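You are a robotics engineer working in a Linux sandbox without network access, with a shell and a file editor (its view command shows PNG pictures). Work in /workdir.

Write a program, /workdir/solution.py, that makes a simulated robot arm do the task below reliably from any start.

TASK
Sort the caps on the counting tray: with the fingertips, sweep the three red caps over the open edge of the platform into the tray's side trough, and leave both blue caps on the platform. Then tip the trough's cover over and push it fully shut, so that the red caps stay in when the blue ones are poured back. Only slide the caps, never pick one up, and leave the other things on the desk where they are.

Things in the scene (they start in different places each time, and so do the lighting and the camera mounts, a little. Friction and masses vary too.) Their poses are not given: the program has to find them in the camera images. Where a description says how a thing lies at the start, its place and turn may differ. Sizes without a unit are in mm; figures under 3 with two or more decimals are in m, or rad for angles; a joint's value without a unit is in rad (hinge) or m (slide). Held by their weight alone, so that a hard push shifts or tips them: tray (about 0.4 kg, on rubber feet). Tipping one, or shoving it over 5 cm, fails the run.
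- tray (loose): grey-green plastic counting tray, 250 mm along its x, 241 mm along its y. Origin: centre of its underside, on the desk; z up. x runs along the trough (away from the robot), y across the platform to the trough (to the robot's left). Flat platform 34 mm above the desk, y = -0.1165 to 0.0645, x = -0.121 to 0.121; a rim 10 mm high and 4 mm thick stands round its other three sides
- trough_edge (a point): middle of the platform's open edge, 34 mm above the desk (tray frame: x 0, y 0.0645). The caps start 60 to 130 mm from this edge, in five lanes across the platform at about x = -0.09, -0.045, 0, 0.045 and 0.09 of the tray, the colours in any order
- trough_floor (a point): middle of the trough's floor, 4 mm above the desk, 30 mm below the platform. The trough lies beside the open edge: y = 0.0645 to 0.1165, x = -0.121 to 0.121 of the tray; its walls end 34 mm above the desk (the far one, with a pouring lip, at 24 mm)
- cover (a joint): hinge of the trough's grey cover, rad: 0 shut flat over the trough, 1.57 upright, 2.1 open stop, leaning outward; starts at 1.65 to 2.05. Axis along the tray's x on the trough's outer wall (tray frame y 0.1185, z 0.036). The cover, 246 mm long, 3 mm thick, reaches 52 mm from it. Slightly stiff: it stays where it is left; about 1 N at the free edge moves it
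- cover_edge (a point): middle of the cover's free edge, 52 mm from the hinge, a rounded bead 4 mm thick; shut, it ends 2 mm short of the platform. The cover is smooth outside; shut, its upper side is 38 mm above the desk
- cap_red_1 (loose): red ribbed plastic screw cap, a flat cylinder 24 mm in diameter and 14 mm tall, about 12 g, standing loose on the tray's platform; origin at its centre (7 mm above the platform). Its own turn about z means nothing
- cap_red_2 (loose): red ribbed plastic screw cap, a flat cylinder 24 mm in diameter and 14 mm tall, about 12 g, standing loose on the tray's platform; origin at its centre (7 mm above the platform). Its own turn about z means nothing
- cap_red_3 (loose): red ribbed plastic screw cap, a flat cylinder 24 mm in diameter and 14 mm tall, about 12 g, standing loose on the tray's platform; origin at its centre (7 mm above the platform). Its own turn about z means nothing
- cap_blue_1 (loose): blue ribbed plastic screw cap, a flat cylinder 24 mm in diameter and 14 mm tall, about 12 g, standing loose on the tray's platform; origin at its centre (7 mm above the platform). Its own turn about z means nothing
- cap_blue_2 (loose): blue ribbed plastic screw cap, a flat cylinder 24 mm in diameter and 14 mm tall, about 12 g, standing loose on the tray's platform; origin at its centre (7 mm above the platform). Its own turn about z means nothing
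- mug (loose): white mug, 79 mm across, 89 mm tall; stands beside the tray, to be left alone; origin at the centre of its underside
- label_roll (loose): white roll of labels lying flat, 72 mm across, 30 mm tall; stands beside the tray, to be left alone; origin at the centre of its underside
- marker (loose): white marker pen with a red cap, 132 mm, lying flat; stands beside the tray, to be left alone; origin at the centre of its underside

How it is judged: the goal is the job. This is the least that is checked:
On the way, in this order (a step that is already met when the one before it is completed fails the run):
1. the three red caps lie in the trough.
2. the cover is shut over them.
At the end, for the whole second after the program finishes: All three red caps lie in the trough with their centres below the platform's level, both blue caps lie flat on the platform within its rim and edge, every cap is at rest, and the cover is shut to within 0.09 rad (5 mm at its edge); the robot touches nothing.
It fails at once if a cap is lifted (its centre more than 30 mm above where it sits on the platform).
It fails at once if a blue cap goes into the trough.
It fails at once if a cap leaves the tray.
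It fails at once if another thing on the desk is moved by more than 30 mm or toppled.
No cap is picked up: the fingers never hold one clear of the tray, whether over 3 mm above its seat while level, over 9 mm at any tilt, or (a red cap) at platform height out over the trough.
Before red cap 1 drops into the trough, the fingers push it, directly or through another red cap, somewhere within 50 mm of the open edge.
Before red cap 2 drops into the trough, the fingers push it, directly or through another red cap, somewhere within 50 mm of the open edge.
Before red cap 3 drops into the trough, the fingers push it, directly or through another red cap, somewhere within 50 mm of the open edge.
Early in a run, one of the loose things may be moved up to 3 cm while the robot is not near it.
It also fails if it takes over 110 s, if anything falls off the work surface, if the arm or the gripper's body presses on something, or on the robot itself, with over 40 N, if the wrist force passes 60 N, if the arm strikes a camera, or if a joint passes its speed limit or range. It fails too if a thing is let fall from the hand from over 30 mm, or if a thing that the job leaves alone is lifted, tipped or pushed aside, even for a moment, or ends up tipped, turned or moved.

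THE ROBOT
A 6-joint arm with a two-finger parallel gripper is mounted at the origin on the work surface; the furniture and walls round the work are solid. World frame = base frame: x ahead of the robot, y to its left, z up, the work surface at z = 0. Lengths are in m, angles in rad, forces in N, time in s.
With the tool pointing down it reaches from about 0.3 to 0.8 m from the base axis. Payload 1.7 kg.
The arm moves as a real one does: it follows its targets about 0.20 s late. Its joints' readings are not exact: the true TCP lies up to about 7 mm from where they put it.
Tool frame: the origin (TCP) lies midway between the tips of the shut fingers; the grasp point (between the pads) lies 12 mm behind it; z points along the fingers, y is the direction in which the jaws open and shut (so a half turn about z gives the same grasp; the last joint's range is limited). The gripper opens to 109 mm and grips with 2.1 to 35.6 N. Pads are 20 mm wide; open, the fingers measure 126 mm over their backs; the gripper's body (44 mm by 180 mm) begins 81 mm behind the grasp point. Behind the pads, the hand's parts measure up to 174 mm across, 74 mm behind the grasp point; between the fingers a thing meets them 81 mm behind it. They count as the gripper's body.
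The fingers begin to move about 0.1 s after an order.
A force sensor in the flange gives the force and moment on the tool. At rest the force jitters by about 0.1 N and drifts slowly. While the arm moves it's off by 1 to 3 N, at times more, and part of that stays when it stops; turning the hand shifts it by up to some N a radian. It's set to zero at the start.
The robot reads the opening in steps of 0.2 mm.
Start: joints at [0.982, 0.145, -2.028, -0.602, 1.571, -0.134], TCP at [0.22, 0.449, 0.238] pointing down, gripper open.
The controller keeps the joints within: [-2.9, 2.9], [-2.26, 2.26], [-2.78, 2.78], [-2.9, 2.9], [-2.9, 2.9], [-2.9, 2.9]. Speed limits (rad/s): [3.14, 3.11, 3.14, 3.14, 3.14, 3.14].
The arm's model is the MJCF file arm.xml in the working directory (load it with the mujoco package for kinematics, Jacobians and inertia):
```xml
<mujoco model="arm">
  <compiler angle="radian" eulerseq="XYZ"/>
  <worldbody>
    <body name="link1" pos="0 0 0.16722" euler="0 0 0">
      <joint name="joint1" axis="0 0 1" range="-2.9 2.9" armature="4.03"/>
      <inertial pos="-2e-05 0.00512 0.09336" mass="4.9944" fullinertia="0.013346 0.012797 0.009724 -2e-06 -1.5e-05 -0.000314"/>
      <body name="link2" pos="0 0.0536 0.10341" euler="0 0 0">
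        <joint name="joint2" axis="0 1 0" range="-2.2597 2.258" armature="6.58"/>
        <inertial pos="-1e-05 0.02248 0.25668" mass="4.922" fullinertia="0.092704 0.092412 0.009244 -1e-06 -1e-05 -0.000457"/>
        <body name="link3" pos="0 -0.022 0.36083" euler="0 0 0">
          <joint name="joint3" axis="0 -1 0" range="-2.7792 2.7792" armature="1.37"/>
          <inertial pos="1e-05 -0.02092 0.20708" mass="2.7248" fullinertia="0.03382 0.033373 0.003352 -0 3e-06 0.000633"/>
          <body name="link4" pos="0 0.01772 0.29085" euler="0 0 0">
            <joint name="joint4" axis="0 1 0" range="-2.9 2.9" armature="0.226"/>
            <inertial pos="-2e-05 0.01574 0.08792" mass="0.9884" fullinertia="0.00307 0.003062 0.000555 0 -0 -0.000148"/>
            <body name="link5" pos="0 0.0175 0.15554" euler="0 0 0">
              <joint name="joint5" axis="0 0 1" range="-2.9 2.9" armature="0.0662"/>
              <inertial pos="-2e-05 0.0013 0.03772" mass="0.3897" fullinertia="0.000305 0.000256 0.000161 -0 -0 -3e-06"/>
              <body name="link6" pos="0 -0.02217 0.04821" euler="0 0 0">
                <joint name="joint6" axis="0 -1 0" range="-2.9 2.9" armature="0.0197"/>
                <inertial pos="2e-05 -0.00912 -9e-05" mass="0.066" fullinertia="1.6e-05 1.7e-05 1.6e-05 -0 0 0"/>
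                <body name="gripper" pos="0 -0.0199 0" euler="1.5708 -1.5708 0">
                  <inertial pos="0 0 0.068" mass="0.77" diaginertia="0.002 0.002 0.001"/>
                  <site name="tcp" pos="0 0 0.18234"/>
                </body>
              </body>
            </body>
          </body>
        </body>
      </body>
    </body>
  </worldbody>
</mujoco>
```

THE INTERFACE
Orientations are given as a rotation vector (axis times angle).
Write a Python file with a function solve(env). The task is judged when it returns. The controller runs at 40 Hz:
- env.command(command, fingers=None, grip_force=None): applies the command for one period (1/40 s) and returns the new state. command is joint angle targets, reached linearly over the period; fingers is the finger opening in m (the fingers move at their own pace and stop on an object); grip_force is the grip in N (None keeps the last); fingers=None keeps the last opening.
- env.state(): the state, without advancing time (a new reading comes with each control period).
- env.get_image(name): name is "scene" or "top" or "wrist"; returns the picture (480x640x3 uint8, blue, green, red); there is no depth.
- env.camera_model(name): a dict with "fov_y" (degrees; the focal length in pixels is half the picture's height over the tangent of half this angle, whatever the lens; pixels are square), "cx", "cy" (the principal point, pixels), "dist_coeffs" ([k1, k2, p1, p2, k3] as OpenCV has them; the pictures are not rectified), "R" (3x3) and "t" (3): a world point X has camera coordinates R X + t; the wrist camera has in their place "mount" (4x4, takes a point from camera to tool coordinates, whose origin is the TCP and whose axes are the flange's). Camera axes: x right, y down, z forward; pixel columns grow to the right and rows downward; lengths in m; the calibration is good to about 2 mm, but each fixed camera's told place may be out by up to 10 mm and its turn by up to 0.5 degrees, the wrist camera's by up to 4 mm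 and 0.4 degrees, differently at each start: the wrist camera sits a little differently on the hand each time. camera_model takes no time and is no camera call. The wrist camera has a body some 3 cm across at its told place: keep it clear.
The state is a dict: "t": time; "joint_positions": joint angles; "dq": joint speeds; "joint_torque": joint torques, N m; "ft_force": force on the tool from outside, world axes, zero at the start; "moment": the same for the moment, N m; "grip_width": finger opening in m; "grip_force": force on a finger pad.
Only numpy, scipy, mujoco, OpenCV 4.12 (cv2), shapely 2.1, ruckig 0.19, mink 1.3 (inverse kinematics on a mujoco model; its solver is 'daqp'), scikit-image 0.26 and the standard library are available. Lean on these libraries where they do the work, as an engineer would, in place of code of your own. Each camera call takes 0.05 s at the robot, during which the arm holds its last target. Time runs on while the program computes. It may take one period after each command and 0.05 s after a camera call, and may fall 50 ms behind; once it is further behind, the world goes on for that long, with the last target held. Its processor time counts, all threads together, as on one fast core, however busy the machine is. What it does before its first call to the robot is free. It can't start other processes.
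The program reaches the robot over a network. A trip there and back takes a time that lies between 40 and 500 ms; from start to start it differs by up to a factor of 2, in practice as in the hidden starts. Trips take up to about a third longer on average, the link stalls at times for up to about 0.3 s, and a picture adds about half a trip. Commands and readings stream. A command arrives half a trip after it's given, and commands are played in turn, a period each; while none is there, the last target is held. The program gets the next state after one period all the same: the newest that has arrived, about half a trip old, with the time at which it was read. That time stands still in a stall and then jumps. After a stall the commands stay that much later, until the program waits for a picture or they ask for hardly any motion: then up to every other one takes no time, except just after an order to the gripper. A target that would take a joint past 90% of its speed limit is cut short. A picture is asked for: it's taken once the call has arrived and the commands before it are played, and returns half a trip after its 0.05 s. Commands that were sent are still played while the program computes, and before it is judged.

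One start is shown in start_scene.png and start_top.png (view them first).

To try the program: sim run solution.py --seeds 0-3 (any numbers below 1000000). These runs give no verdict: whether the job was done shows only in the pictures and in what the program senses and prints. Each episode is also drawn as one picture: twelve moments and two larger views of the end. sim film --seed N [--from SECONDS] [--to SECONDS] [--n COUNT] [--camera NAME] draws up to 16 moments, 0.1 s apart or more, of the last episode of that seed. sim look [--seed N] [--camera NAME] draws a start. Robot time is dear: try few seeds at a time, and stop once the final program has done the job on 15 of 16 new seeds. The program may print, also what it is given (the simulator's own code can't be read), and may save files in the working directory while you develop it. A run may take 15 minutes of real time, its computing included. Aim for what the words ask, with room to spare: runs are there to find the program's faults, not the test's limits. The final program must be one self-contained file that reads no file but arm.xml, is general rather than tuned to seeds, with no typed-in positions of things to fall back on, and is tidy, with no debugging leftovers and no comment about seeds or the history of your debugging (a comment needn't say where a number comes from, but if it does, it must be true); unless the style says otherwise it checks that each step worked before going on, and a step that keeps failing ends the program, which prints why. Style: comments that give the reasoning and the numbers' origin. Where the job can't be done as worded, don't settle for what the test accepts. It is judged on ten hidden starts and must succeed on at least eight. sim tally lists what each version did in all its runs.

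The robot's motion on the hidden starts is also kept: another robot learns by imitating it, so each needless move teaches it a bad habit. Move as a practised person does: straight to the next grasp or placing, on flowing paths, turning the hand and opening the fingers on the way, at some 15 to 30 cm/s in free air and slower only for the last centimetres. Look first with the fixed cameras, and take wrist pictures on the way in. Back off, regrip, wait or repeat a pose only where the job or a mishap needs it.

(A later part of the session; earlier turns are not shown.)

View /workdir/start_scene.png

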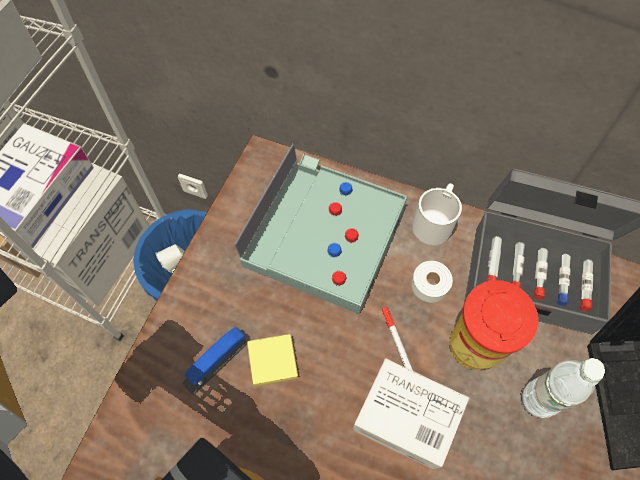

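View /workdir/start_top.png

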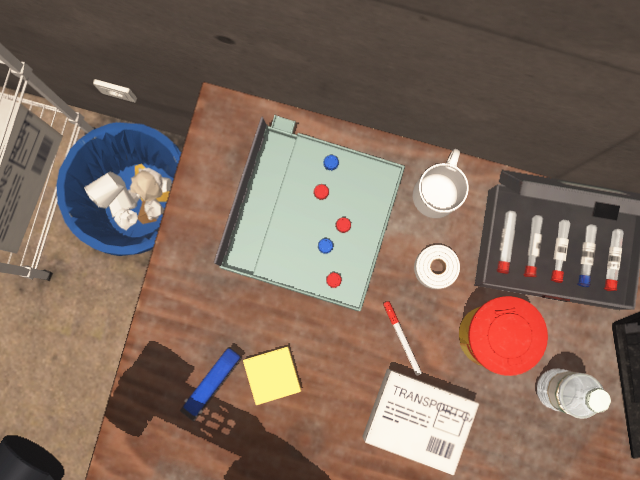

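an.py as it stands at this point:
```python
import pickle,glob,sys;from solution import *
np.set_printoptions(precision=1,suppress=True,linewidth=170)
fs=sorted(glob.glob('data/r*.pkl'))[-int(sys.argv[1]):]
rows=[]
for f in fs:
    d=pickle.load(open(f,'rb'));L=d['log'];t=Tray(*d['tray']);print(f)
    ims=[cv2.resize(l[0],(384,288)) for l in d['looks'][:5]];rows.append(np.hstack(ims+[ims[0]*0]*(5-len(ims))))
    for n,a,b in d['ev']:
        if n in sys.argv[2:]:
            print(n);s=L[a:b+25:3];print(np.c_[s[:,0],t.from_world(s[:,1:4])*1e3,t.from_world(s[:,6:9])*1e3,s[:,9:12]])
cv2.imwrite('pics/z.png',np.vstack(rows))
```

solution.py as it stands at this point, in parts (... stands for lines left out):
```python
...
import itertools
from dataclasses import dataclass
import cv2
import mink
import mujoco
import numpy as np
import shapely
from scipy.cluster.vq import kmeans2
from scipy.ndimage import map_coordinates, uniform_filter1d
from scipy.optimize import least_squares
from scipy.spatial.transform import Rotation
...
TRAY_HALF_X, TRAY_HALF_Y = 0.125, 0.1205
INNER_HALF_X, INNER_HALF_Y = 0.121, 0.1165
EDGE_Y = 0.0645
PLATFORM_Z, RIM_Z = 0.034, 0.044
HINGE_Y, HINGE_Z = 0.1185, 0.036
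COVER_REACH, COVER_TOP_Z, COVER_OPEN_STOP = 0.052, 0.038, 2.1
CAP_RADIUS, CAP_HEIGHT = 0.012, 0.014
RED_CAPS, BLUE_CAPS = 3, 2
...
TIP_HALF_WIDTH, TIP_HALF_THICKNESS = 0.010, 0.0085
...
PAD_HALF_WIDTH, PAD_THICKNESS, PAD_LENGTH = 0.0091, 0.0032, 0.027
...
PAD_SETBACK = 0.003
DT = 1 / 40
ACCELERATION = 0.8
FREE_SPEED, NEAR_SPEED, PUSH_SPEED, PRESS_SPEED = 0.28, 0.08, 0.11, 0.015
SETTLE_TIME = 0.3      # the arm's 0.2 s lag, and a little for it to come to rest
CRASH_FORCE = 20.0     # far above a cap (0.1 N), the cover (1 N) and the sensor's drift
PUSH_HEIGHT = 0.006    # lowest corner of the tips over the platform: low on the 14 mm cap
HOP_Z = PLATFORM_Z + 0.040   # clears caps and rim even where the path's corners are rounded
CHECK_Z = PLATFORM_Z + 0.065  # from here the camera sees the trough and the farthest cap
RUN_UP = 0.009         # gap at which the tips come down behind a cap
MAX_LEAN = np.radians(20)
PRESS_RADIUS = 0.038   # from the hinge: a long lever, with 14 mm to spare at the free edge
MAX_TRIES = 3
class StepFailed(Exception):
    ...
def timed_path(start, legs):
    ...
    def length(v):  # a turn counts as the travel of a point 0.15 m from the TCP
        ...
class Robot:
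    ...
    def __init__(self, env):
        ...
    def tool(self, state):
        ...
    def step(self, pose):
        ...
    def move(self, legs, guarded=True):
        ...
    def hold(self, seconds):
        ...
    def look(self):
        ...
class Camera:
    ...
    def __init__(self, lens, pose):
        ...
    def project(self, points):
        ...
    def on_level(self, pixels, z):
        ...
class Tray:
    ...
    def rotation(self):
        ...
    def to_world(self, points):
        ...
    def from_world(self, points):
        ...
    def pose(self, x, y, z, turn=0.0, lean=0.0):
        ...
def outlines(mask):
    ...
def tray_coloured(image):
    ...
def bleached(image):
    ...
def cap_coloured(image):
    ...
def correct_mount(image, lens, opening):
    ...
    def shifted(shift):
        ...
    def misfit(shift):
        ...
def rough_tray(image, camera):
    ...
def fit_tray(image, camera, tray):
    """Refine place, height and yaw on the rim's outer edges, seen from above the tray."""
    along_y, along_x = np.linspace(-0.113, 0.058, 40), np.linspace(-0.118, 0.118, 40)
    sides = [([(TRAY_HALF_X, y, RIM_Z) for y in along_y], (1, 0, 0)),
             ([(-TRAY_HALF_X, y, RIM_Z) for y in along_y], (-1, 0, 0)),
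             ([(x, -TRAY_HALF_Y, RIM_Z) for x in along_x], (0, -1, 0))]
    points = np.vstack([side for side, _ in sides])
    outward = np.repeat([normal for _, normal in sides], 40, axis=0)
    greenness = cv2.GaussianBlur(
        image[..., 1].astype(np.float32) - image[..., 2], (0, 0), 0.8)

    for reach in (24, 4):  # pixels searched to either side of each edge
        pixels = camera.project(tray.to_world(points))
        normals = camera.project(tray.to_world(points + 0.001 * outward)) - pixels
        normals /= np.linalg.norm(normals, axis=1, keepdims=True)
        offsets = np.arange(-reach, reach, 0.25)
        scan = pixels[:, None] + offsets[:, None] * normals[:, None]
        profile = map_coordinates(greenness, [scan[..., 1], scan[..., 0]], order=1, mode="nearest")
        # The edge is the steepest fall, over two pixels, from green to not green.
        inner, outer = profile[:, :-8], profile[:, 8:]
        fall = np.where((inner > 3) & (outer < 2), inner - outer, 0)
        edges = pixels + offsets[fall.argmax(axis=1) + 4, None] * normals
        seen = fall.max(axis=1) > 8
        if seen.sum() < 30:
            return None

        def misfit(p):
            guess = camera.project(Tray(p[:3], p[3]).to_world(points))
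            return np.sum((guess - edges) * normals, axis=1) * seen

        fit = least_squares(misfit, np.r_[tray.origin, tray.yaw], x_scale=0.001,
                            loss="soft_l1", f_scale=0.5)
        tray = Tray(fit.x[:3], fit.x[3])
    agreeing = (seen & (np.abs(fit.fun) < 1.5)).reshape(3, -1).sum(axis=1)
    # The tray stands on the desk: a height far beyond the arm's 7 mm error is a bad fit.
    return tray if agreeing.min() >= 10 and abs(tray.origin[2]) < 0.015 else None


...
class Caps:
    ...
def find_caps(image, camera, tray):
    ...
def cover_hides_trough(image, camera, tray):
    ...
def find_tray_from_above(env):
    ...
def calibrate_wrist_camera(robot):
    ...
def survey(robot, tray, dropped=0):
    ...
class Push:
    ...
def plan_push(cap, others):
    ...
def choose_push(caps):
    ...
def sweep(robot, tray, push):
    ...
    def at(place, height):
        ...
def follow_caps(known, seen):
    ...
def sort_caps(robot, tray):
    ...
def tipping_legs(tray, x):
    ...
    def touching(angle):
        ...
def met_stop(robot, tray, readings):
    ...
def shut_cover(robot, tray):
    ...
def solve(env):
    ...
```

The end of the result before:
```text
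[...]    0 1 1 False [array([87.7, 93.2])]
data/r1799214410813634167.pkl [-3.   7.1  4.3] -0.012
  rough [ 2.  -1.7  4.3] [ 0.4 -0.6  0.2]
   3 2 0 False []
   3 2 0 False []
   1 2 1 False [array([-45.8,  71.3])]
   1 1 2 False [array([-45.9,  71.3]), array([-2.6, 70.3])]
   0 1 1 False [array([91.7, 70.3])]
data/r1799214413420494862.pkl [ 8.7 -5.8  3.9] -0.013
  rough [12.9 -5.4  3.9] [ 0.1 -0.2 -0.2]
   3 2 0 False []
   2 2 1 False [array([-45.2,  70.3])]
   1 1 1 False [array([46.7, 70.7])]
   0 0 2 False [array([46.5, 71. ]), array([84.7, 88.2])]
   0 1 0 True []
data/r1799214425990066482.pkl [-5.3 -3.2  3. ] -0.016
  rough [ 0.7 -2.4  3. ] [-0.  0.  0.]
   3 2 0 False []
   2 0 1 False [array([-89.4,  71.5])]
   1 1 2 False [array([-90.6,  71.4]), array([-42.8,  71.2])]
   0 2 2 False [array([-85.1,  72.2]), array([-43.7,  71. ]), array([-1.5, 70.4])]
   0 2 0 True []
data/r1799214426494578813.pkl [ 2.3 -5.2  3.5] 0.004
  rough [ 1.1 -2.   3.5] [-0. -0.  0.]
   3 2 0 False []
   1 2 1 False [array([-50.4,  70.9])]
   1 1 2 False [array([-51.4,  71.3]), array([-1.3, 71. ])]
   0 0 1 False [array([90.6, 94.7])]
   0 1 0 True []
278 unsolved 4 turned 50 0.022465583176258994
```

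```bash
cd /workdir; sed -i 's/for reach in (24, 4)/for reach in (30, 4)/' solution.py; cat solution.py wrap.py > dev.py; sim run dev.py --seeds 20-25 | grep -v drawn; python3 an.py 6 >/dev/null; python3 t7.py | grep moved | tail -6 2>&1
```

View /workdir/pics/z.png

```text
seed 20: ran (21.94 s)
  peaks (forces smoothed over 0.04 s; joint_speed as a share of its limit): {'wrist_N': 14.42, 'joint_speed': 0.41}
  printed:
    3.9 tray [ 512.3 -107.7   -3.1] 0.016
    3.9 caps [[-43, -34], [-2, -61], [49, -65]] [[-91, -61], [90, -23]] 0
       push [-43. -34.] turn 0 clear 9.0
    7.7 caps [[-2, -60], [49, -65]] [[-92, -61], [88, -21]] 1
       push [ -2. -60.] turn 0 clear 9.0
    11.7 caps [[48, -65]] [[90, -22]] 2
       push [ 48. -65.] turn 0 clear 9.0
    15.7 caps [] [[89, -22]] 2
    19.9 cover_hides_trough True
    19.9 met_stop True
       contact z 37.7 force 11.4
    Done: the red caps are in the trough and the cover is shut.
    data/r1799214585876819832.pkl
seed 21: ran (22.92 s)
  peaks (forces smoothed over 0.04 s; joint_speed as a share of its limit): {'wrist_N': 12.85, 'joint_speed': 0.46}
  printed:
    3.8 tray [534.2 -21.7  -3.4] 0.167
    3.8 caps [[-88, -65], [-40, -46], [91, -39]] [[3, -41], [46, -32]] 0
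       push [-88. -65.] turn 0 clear 9.0
    8.2 caps [[-40, -45]] [[3, -40]] 1
       push [-40. -45.] turn 0 clear 9.0
    12.1 caps [[90, -39]] [[3, -40], [46, -32]] 2
       push [ 90. -39.] turn 0 clear 9.0
    16.1 caps [] [[45, -33]] 1
    20.7 cover_hides_trough True
    20.7 met_stop True
       contact z 37.9 force 12.6
    Done: the red caps are in the trough and the cover is shut.
    data/r1799214587149480002.pkl
seed 22: ran (21.47 s)
  peaks (forces smoothed over 0.04 s; joint_speed as a share of its limit): {'wrist_N': 18.16, 'joint_speed': 0.45}
  printed:
    3.5 tray [541.7 -43.4  -3.9] 0.097
    3.5 caps [[0, -43], [44, -58], [89, -53]] [[-91, 4], [-50, -27]] 0
       push [ -0. -43.] turn 0 clear 9.0
    7.4 caps [[43, -58], [87, -52]] [[-52, -27]] 1
       push [ 43. -58.] turn 0 clear 9.0
    11.4 caps [[88, -53]] [] 2
       push [ 88. -53.] turn 0 clear 9.0
    15.2 caps [] [] 2
    19.5 cover_hides_trough True
    19.5 met_stop True
       contact z 38.3 force 14.8
    Done: the red caps are in the trough and the cover is shut.
    data/r1799214587513377082.pkl
seed 23: ran (20.27 s)
  peaks (forces smoothed over 0.04 s; joint_speed as a share of its limit): {'wrist_N': 8.92, 'joint_speed': 0.43}
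  printed:
    3.7 tray [517.4 -87.5  -3. ] -0.129
    3.7 caps [[-95, 0], [-43, -19], [43, -21]] [[-2, -25], [91, -45]] 0
       push [-95.  -0.] turn 0 clear 9.0
    7.1 caps [[-42, -19]] [[-1, -26]] 1
       push [-42. -19.] turn 0 clear 9.0
    10.7 caps [[44, -22]] [[-1, -26], [89, -46]] 2
       push [ 44. -22.] turn 0 clear 9.0
    14.2 caps [] [[-3, -26], [91, -46]] 1
    18.3 cover_hides_trough True
    18.3 met_stop True
       contact z 37.5 force 8.7
    Done: the red caps are in the trough and the cover is shut.
    data/r1799214585008228881.pkl
seed 24: ran (20.95 s)
  peaks (forces smoothed over 0.04 s; joint_speed as a share of its limit): {'wrist_N': 20.65, 'joint_speed': 0.46}
  printed:
    3.5 tray [530.7 -57.5  -4.4] 0.009
    3.5 caps [[5, -64], [41, -43], [92, -35]] [[-90, -26], [-43, -8]] 0
       push [  5. -64.] turn 0 clear 9.0
    7.6 caps [[40, -43], [92, -36]] [[-45, -9]] 1
       push [ 40. -43.] turn 0 clear 9.0
    11.2 caps [[91, -36]] [] 2
       push [ 91. -36.] turn 0 clear 9.0
    14.7 caps [] [] 1
    19.1 cover_hides_trough True
    19.1 met_stop True
       contact z 38.8 force 18.1
    Done: the red caps are in the trough and the cover is shut.
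    data/r1799214604447311135.pkl
seed 25: ran (20.21 s)
  peaks (forces smoothed over 0.04 s; joint_speed as a share of its limit): {'wrist_N': 21.61, 'joint_speed': 0.37}
  printed:
    3.6 tray [533.5 -60.4  -4.6] 0.283
    3.6 caps [[-46, -18], [3, -1], [46, -30]] [[-92, -18], [88, -15]] 0
       push [-46. -18.] turn 0 clear 9.0
    7.2 caps [[2, -2], [46, -31]] [[-93, -19], [86, -16]] 1
       push [ 2. -2.] turn 0 clear 9.0
    10.4 caps [[47, -32]] [[89, -17]] 2
       push [ 47. -32.] turn 0 clear 9.0
    14.0 caps [] [[87, -16]] 2
    18.2 cover_hides_trough True
    18.2 met_stop True
       contact z 39.1 force 20.0
    Done: the red caps are in the trough and the cover is shut.
    data/r1799214604850111463.pkl
6 run
Traceback (most recent call last):
  File "/workdir/t7.py", line 15, in <module>
    tc=topcam(d['top_m']);rt=rough_tray(d['top'],tc);k=find_caps(d['top'],tc,rt,.5);w=find_caps(im,c,t,.5)
                                                       ~~~~~~~~~^^^^^^^^^^^^^^^^^^^
TypeError: find_caps() takes 3 positional arguments but 4 were given
```

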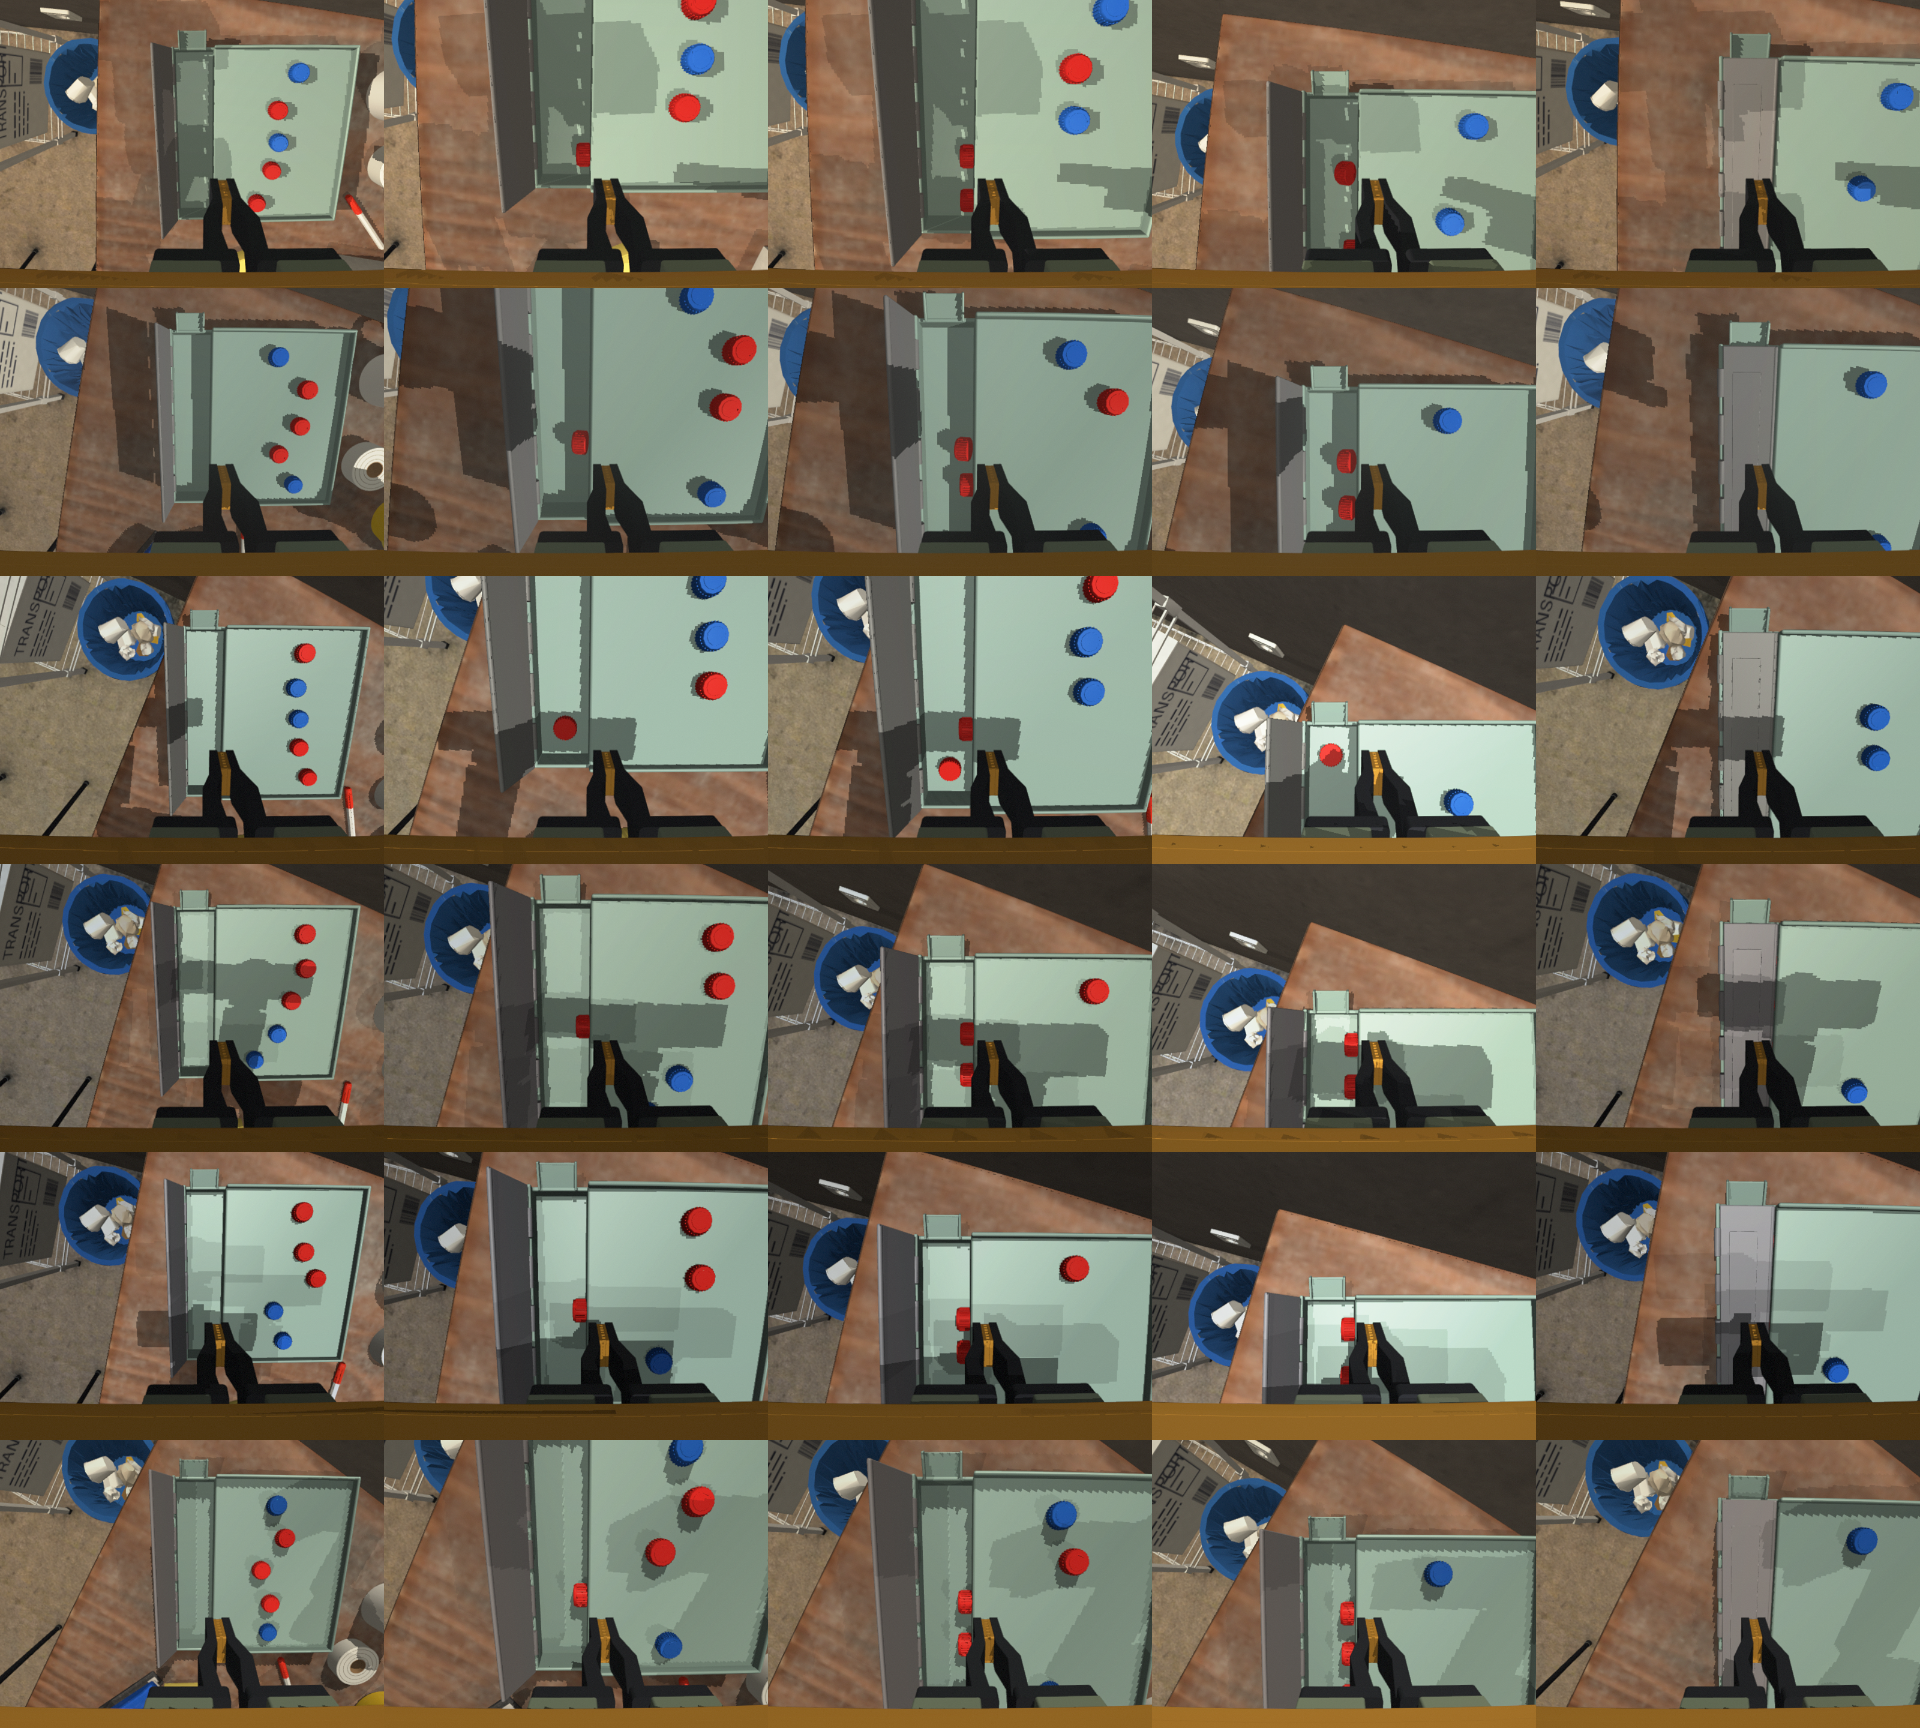

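```bash
cd /workdir; cat > t9.py <<'E'
import pickle,glob,sys;from solution import *
np.set_printoptions(precision=1,suppress=True,linewidth=170)
def topcam(l): return Camera(l,np.linalg.inv(np.vstack([np.c_[l["R"], l["t"]], [0, 0, 0, 1]])))
for f in sorted(glob.glob('data/r*.pkl'))[-int(sys.argv[1]):]:
    d=pickle.load(open(f,'rb'));t=Tray(*d['tray']);L=d['log']
    def cam(i):
        im,R,p=d['looks'][i];T=np.eye(4);T[:3,:3]=R;T[:3,3]=p;return im,Camera(d['wrist_m'],T)
    tc=topcam(d['top_m']);rt=rough_tray(d['top'],tc);w=find_caps(*cam(0),t);e=find_caps(*cam(-1),t)
    k=[rt.from_world(tc.on_level(o.mean(0),.041))[0,:2] for m in cap_coloured(d['top']) for o in outlines(m) if 80<cv2.contourArea(o)<300]
    sw=[(a,b) for n,a,b in d['ev'] if n=='sweep'];low=[];fz=[]
    for a,b in sw:
        s=L[a:b+12];z=t.from_world(s[:,6:9])[:,2]-.01*np.sin(s[:,5])-.034;low.append(z.min()*1e3);F=uniform_filter1d(s[:,9:12],3,axis=0)[z<.012];fz.append(np.linalg.norm(F-s[-1,9:12],axis=1).max())
    print('top-wrist',((rt.origin-t.origin)*1e3)[:2],'cap moved %.0f'%(1e3*max(min(np.linalg.norm(a-b) for b in k) for a in w.red+w.blue)),'blue shift',[round(1e3*min(np.linalg.norm(a-b) for b in w.blue),1).item() for a in e.blue],'low',np.array(low),'F',np.array(fz),'q3 %.2f'%abs(L[:,14]).max())
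E
python3 t9.py 6; sim film --seed 25 --from 14.8 --to 18.6 --n 16 --camera wrist
```

```text
top-wrist [  4.8 -10.6] cap moved 4 blue shift [1.0, 1.5] low [6.2 6.  5.9] F [2.7 2.  3.2] q3 2.48
top-wrist [  1.2 -14.3] cap moved 3 blue shift [0.9] low [4.2 4.2 4.4] F [2.1 2.9 3.3] q3 2.34
top-wrist [12.5  6.8] cap moved 3 blue shift [1.4, 1.5] low [4.4 4.2 5.1] F [2.8 2.1 2.2] q3 2.45
top-wrist [ 1.  -7.8] cap moved 4 blue shift [1.6] low [4.2 4.1 5.2] F [2.9 2.8 3.3] q3 2.23
top-wrist [-5.5  8.3] cap moved 4 blue shift [1.7] low [4.3 5.8 5.5] F [3.1 2.4 3.2] q3 2.24
top-wrist [-5.7 -8.3] cap moved 3 blue shift [2.9] low [4.  4.1 4. ] F [2.  2.3 2.6] q3 2.33
picture: /workdir/pics/part_0_25.png
```

View /workdir/pics/part_0_25.png

```bash
cd /workdir; sed -n '235,520p' solution.py
```

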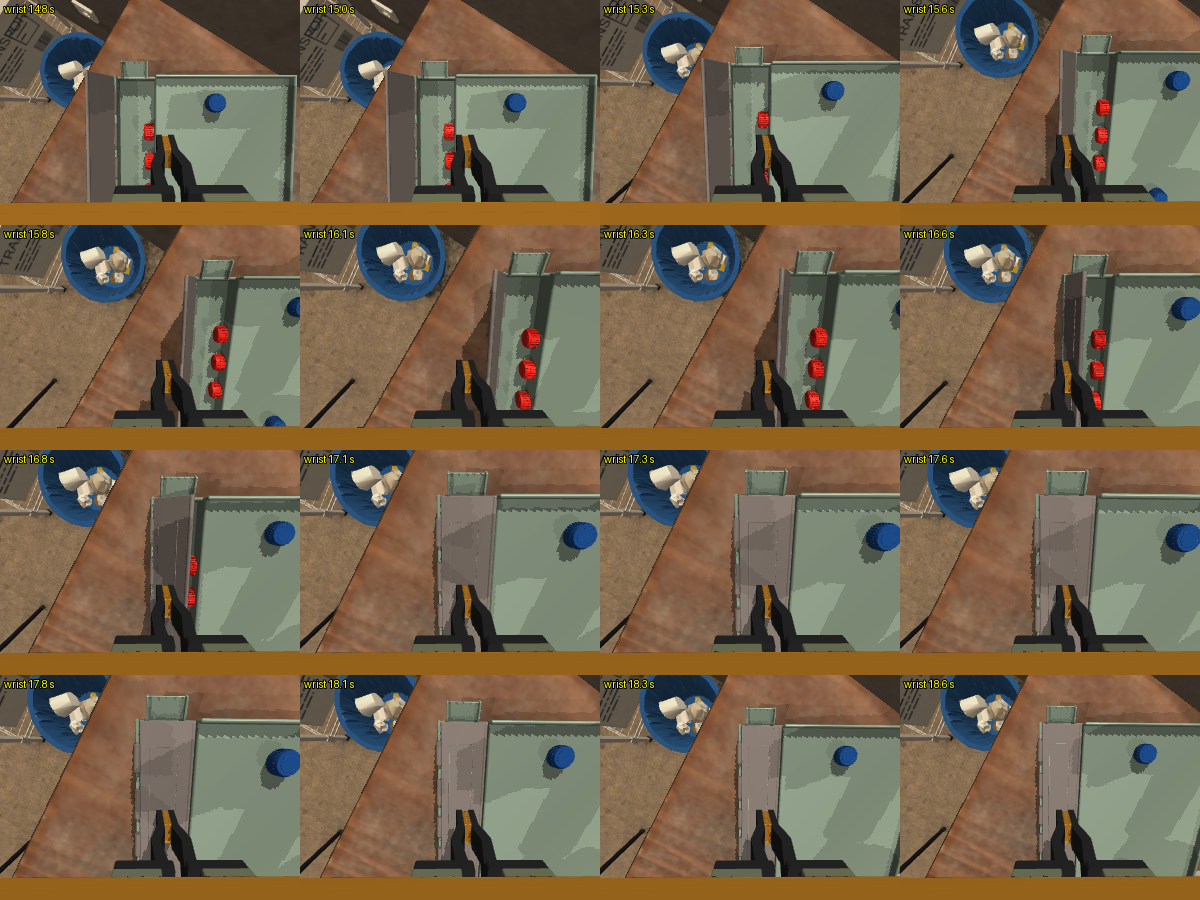

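```text
    """Shift the told wrist camera mount until the open pads fall where they are seen.

    The told place may be 4 mm out, too much beside a 14 mm cap. The pads' known
    distance apart gives the shift in depth as well as across the picture.
    """
    told = np.array(lens["mount"])
    ochre = cv2.inRange(cv2.cvtColor(image, cv2.COLOR_BGR2HSV), (15, 150, 35), (28, 255, 255))
    blobs = [b for b in outlines(ochre) if cv2.contourArea(b) > 500]  # a pad: 1300 to 2100 px
    if len(blobs) < 2:
        return None
    angles = np.linspace(0, 2 * np.pi, 24, endpoint=False)
    directions = np.array([np.cos(angles), np.sin(angles)])
    pads, extents = [], []
    for side in (-1, 1):
        pad = np.array(list(itertools.product(
            (-PAD_HALF_WIDTH, PAD_HALF_WIDTH),
            (side * opening / 2, side * (opening / 2 + PAD_THICKNESS)),
            (-PAD_SETBACK, -PAD_SETBACK - PAD_LENGTH))))
        expected = Camera(lens, told).project(pad).mean(axis=0)
        blob = min(blobs, key=lambda b: np.linalg.norm(b.mean(axis=0) - expected))
        pads.append(pad)
        extents.append((blob @ directions).max(axis=0) + 0.5)  # to the pixels' outer side

    def shifted(shift):
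        mount = told.copy()
        mount[:3, 3] += shift
        return mount

    def misfit(shift):
        camera = Camera(lens, shifted(shift))
        return np.concatenate([(camera.project(pad) @ directions).max(axis=0) - extent
                               for pad, extent in zip(pads, extents)])

    fit = least_squares(misfit, np.zeros(3), x_scale=0.001, loss="soft_l1")
    return shifted(fit.x) if np.median(np.abs(fit.fun)) < 1.5 else None


def rough_tray(image, camera):
    """The tray, to about a centimetre, as the rectangle round the largest green patch."""
    blobs = outlines(tray_coloured(image) | bleached(image))
    if not blobs:
        return None
    outline = cv2.approxPolyDP(max(blobs, key=cv2.contourArea), 1.0, True)
    if len(outline) < 4:
        return None
    patch = shapely.Polygon(camera.on_level(outline, RIM_Z)[:, :2]).buffer(0)
    # Closing fills the notches that caps leave; opening drops the lip and white neighbours.
    patch = patch.buffer(0.005).buffer(-0.065).buffer(0.06)
    if patch.is_empty:
        return None
    centre, size, angle = cv2.minAreaRect(np.float32(shapely.get_coordinates(patch)))
    if not 0.21 < min(size) <= max(size) < 0.28:
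        return None
    # Of the rectangle's four directions, the tray's x is the one away from the robot.
    yaw = (np.radians(angle) + np.pi / 4) % (np.pi / 2) - np.pi / 4
    return Tray(np.r_[centre, 0.0], yaw)


def fit_tray(image, camera, tray):
    """Refine place, height and yaw on the rim's outer edges, seen from above the tray."""
    along_y, along_x = np.linspace(-0.113, 0.058, 40), np.linspace(-0.118, 0.118, 40)
    sides = [([(TRAY_HALF_X, y, RIM_Z) for y in along_y], (1, 0, 0)),
             ([(-TRAY_HALF_X, y, RIM_Z) for y in along_y], (-1, 0, 0)),
             ([(x, -TRAY_HALF_Y, RIM_Z) for x in along_x], (0, -1, 0))]
    points = np.vstack([side for side, _ in sides])
    outward = np.repeat([normal for _, normal in sides], 40, axis=0)
    greenness = cv2.GaussianBlur(
        image[..., 1].astype(np.float32) - image[..., 2], (0, 0), 0.8)

    for reach in (30, 4):  # pixels searched to either side of each edge
        pixels = camera.project(tray.to_world(points))
        normals = camera.project(tray.to_world(points + 0.001 * outward)) - pixels
        normals /= np.linalg.norm(normals, axis=1, keepdims=True)
        offsets = np.arange(-reach, reach, 0.25)
        scan = pixels[:, None] + offsets[:, None] * normals[:, None]
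        profile = map_coordinates(greenness, [scan[..., 1], scan[..., 0]], order=1, mode="nearest")
        # The edge is the steepest fall, over two pixels, from green to not green.
        inner, outer = profile[:, :-8], profile[:, 8:]
        fall = np.where((inner > 3) & (outer < 2), inner - outer, 0)
        edges = pixels + offsets[fall.argmax(axis=1) + 4, None] * normals
        seen = fall.max(axis=1) > 8
        if seen.sum() < 30:
            return None

        def misfit(p):
            guess = camera.project(Tray(p[:3], p[3]).to_world(points))
            return np.sum((guess - edges) * normals, axis=1) * seen

        fit = least_squares(misfit, np.r_[tray.origin, tray.yaw], x_scale=0.001,
                            loss="soft_l1", f_scale=0.5)
        tray = Tray(fit.x[:3], fit.x[3])
    agreeing = (seen & (np.abs(fit.fun) < 1.5)).reshape(3, -1).sum(axis=1)
    # The tray stands on the desk: a height far beyond the arm's 7 mm error is a bad fit.
    return tray if agreeing.min() >= 10 and abs(tray.origin[2]) < 0.015 else None


@dataclass
class Caps:
    """Centres (x, y) of the caps on the platform, and the count of red ones in the trough."""
    red: list
    blue: list
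    in_trough: int


def find_caps(image, camera, tray):
    """The caps in view, each placed where the middle of its outline meets its mid height."""
    angles = np.linspace(0, 2 * np.pi, 24, endpoint=False)
    cylinder = np.array([(CAP_RADIUS * np.cos(a), CAP_RADIUS * np.sin(a), z)
                         for a in angles for z in (-CAP_HEIGHT / 2, CAP_HEIGHT / 2)])
    level = tray.origin[2] + PLATFORM_Z + CAP_HEIGHT / 2
    border = shapely.box(-INNER_HALF_X, -INNER_HALF_Y, INNER_HALF_X, INNER_HALF_Y).segmentize(0.03)
    border = camera.project(tray.to_world([(x, y, COVER_TOP_Z) for x, y in border.exterior.coords]))
    inside = cv2.fillPoly(np.zeros(image.shape[:2], np.uint8), [np.int32(border)], 1) > 0
    caps = Caps([], [], 0)
    for mask, on_platform in zip(cap_coloured(image), (caps.red, caps.blue)):
        for outline in outlines(mask & inside):
            if cv2.contourArea(outline) < 100:
                continue
            rows, columns = np.nonzero(cv2.fillPoly(np.zeros(mask.shape, np.uint8), [outline], 1))
            pixels = np.c_[columns, rows].astype(float)
            centre = camera.on_level(pixels.mean(axis=0), level)
            whole = shapely.MultiPoint(camera.project(centre + cylinder)).convex_hull.area
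            share = len(pixels) / whole
            if tray.from_world(centre)[0, 1] > EDGE_Y:
                # Lying 30 mm lower, and perhaps on its side, a cap looks a quarter smaller.
                if on_platform is caps.red:
                    caps.in_trough += round(share / 0.75)
            elif share > 0.75:  # with more hidden, the centre would be over 2 mm out
                # Caps that touch make one blob.
                centres = kmeans2(pixels, max(1, round(share)), minit="++", seed=0)[0]
                on_platform.extend(tray.from_world(camera.on_level(centres, level))[:, :2])
    return caps


def cover_hides_trough(image, camera, tray):
    """Whether the whole strip over the trough shows neither tray nor caps."""
    strip = [(x, y, COVER_TOP_Z) for x in np.linspace(0.01, 0.10, 20)
             for y in np.linspace(EDGE_Y + 0.007, HINGE_Y - 0.010, 10)]
    columns, rows = np.round(camera.project(tray.to_world(strip))).astype(int).T
    bare = tray_coloured(image) | cap_coloured(image)[0]
    return bare[rows.clip(0, 479), columns.clip(0, 639)].mean() < 0.1


# ---------------------------------------------------------------- the job

def find_tray_from_above(env):
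    lens = env.camera_model("top")
    world_to_camera = np.vstack([np.c_[lens["R"], lens["t"]], [0, 0, 0, 1]])
    camera = Camera(lens, np.linalg.inv(world_to_camera))
    for _ in range(MAX_TRIES):
        tray = rough_tray(env.get_image("top"), camera)
        if tray is not None:
            return tray
    raise StepFailed("the top camera does not show the tray")


def calibrate_wrist_camera(robot):
    for _ in range(MAX_TRIES):
        mount = correct_mount(robot.env.get_image("wrist"), robot.lens, robot.state["grip_width"])
        if mount is not None:
            robot.mount = mount
            return
    raise StepFailed("the wrist camera does not show the finger pads")


def survey(robot, tray, dropped=0):
    """Measure the tray and all caps from above the trough, which is on the way in.

    From 0.2 m up the whole tray is in view. Should the fingers hide a cap, the
    next view is higher and nearer the robot, which moves them off the tray.
    """
    for attempt in range(MAX_TRIES):
        view = tray.pose(-0.015 * attempt, EDGE_Y + 0.015, 0.20 + 0.03 * attempt)
        robot.move([(view, FREE_SPEED, 0)])
        image, camera = robot.look()
        tray = rough_tray(image, camera) or tray
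        fitted = fit_tray(image, camera, tray)
        if fitted is None:
            continue
        tray = fitted
        caps = find_caps(image, camera, tray)
        caps.in_trough = max(caps.in_trough, dropped)
        if len(caps.blue) == BLUE_CAPS and len(caps.red) + caps.in_trough >= RED_CAPS:
            return tray, caps
    raise StepFailed("the wrist camera does not show the tray with all its caps")


@dataclass
class Push:
    """A straight stroke of the TCP, in the tray's frame."""
    cap: np.ndarray
    start: np.ndarray
    end: np.ndarray
    turn: float
    clearance: float


def plan_push(cap, others):
    """The most direct stroke that takes this cap over the edge and touches nothing else."""
    rim = shapely.LineString([(-INNER_HALF_X, INNER_HALF_Y), (-INNER_HALF_X, -INNER_HALF_Y),
                              (INNER_HALF_X, -INNER_HALF_Y), (INNER_HALF_X, INNER_HALF_Y)])
    pushes = []
    for turn, run_up in itertools.product(np.radians(np.arange(-40, 41, 4)), (RUN_UP, RUN_UP / 2)):
        ahead = np.array([-np.sin(turn), np.cos(turn)])
        # The stroke ends with the whole cap past the edge.
        drop = cap + ahead * (EDGE_Y + CAP_RADIUS - cap[1]) / ahead[1]
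        if abs(drop[0]) > max(abs(cap[0]), INNER_HALF_X - CAP_RADIUS - 0.004):
            continue  # it would drive the cap into the side rim
        start = cap - ahead * (CAP_RADIUS + run_up + TIP_HALF_THICKNESS)
        end = drop - ahead * (CAP_RADIUS + TIP_HALF_THICKNESS)
        tips = shapely.LineString([start - ahead * TIP_HALF_THICKNESS, end]).buffer(
            TIP_HALF_WIDTH, cap_style="flat")
        swept = tips | shapely.LineString([cap, drop]).buffer(CAP_RADIUS)
        clearance = min([run_up, tips.distance(rim)]
                        + [swept.distance(shapely.Point(o)) - CAP_RADIUS for o in others])
        pushes.append(Push(cap, start, end, turn, clearance))
    # 6 mm of room covers the measuring and tracking errors; with that, straighter is better.
    return max(pushes, key=lambda p: min(p.clearance, 0.006) - 0.002 * abs(p.turn))


def choose_push(caps):
    """Work from the near lane to the far one, where the camera looks; put off blocked caps."""
    pushes = [plan_push(cap, [o for o in caps.red + caps.blue if o is not cap])
              for cap in sorted(caps.red, key=lambda cap: cap[0])]
    push = max(pushes, key=lambda p: min(p.clearance, 0.003))
    if push.clearance <= 0:
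        raise StepFailed("no red cap has a free way to the trough")
    return push


def sweep(robot, tray, push):
    """Hop behind the cap, come down and push it over the edge and rise, in one movement."""
    # The tray's far end may stand against a wall. Upright, the wrist camera sticks out
    # 91 mm; leaning back more with each lane keeps it and the hand's body over the tray.
    # A turned stroke swings one end of the 180 mm body outwards, which counts as a farther lane.
    outermost = push.start[0] + 0.09 * abs(np.sin(push.turn))
    lean = np.interp(outermost, (-0.03, 0.09), (0.0, MAX_LEAN))
    z = PLATFORM_Z + PUSH_HEIGHT + TIP_HALF_WIDTH * np.sin(lean)

    def at(place, height):
        return tray.pose(*place, height, push.turn, lean)

    robot.move([(at(push.start, HOP_Z), FREE_SPEED, 0.022),
                (at(push.start, z), NEAR_SPEED, 0.005),
                (at(push.end, z), PUSH_SPEED, 0.006),
                (at(push.end, CHECK_Z), FREE_SPEED, 0)])


def follow_caps(known, seen):
    """Update the known centres in place; False if a cap is seen where none should be."""
    for cap in seen:
        # 8 mm is more than two views disagree by, and far less than the caps' spacing.
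        matches = [old for old in known if np.linalg.norm(cap - old) < 0.008]
        if not matches:
            return False
        matches[0][:] = cap
    return True


def sort_caps(robot, tray):
    """Sweep until no red cap is left on the platform; returns the measured tray."""
    tray, caps = survey(robot, tray)
    mishaps = 0
    while caps.red:
        push = choose_push(caps)
        sweep(robot, tray, push)
        # Where the hand turns back, the camera sees into the trough and over the next lanes.
        seen = find_caps(*robot.look(), tray)
        caps.red = [cap for cap in caps.red if cap is not push.cap]
        if seen.in_trough and follow_caps(caps.red, seen.red) and follow_caps(caps.blue, seen.blue):
            caps.in_trough += 1
            continue
        mishaps += 1
        if mishaps > MAX_TRIES:
            raise StepFailed("the caps keep ending up where they should not")
        print("The caps are not where they should be; looking again.")
        tray, caps = survey(robot, tray, caps.in_trough)
    return tray


def tipping_legs(tray, x):
    """Reach over the cover and draw it along its own arc until it is nearly shut."""
    skin = COVER_TOP_Z - HINGE_Z

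    def touching(angle):
        """The tips' leading lower edge on the cover's outer face."""
```

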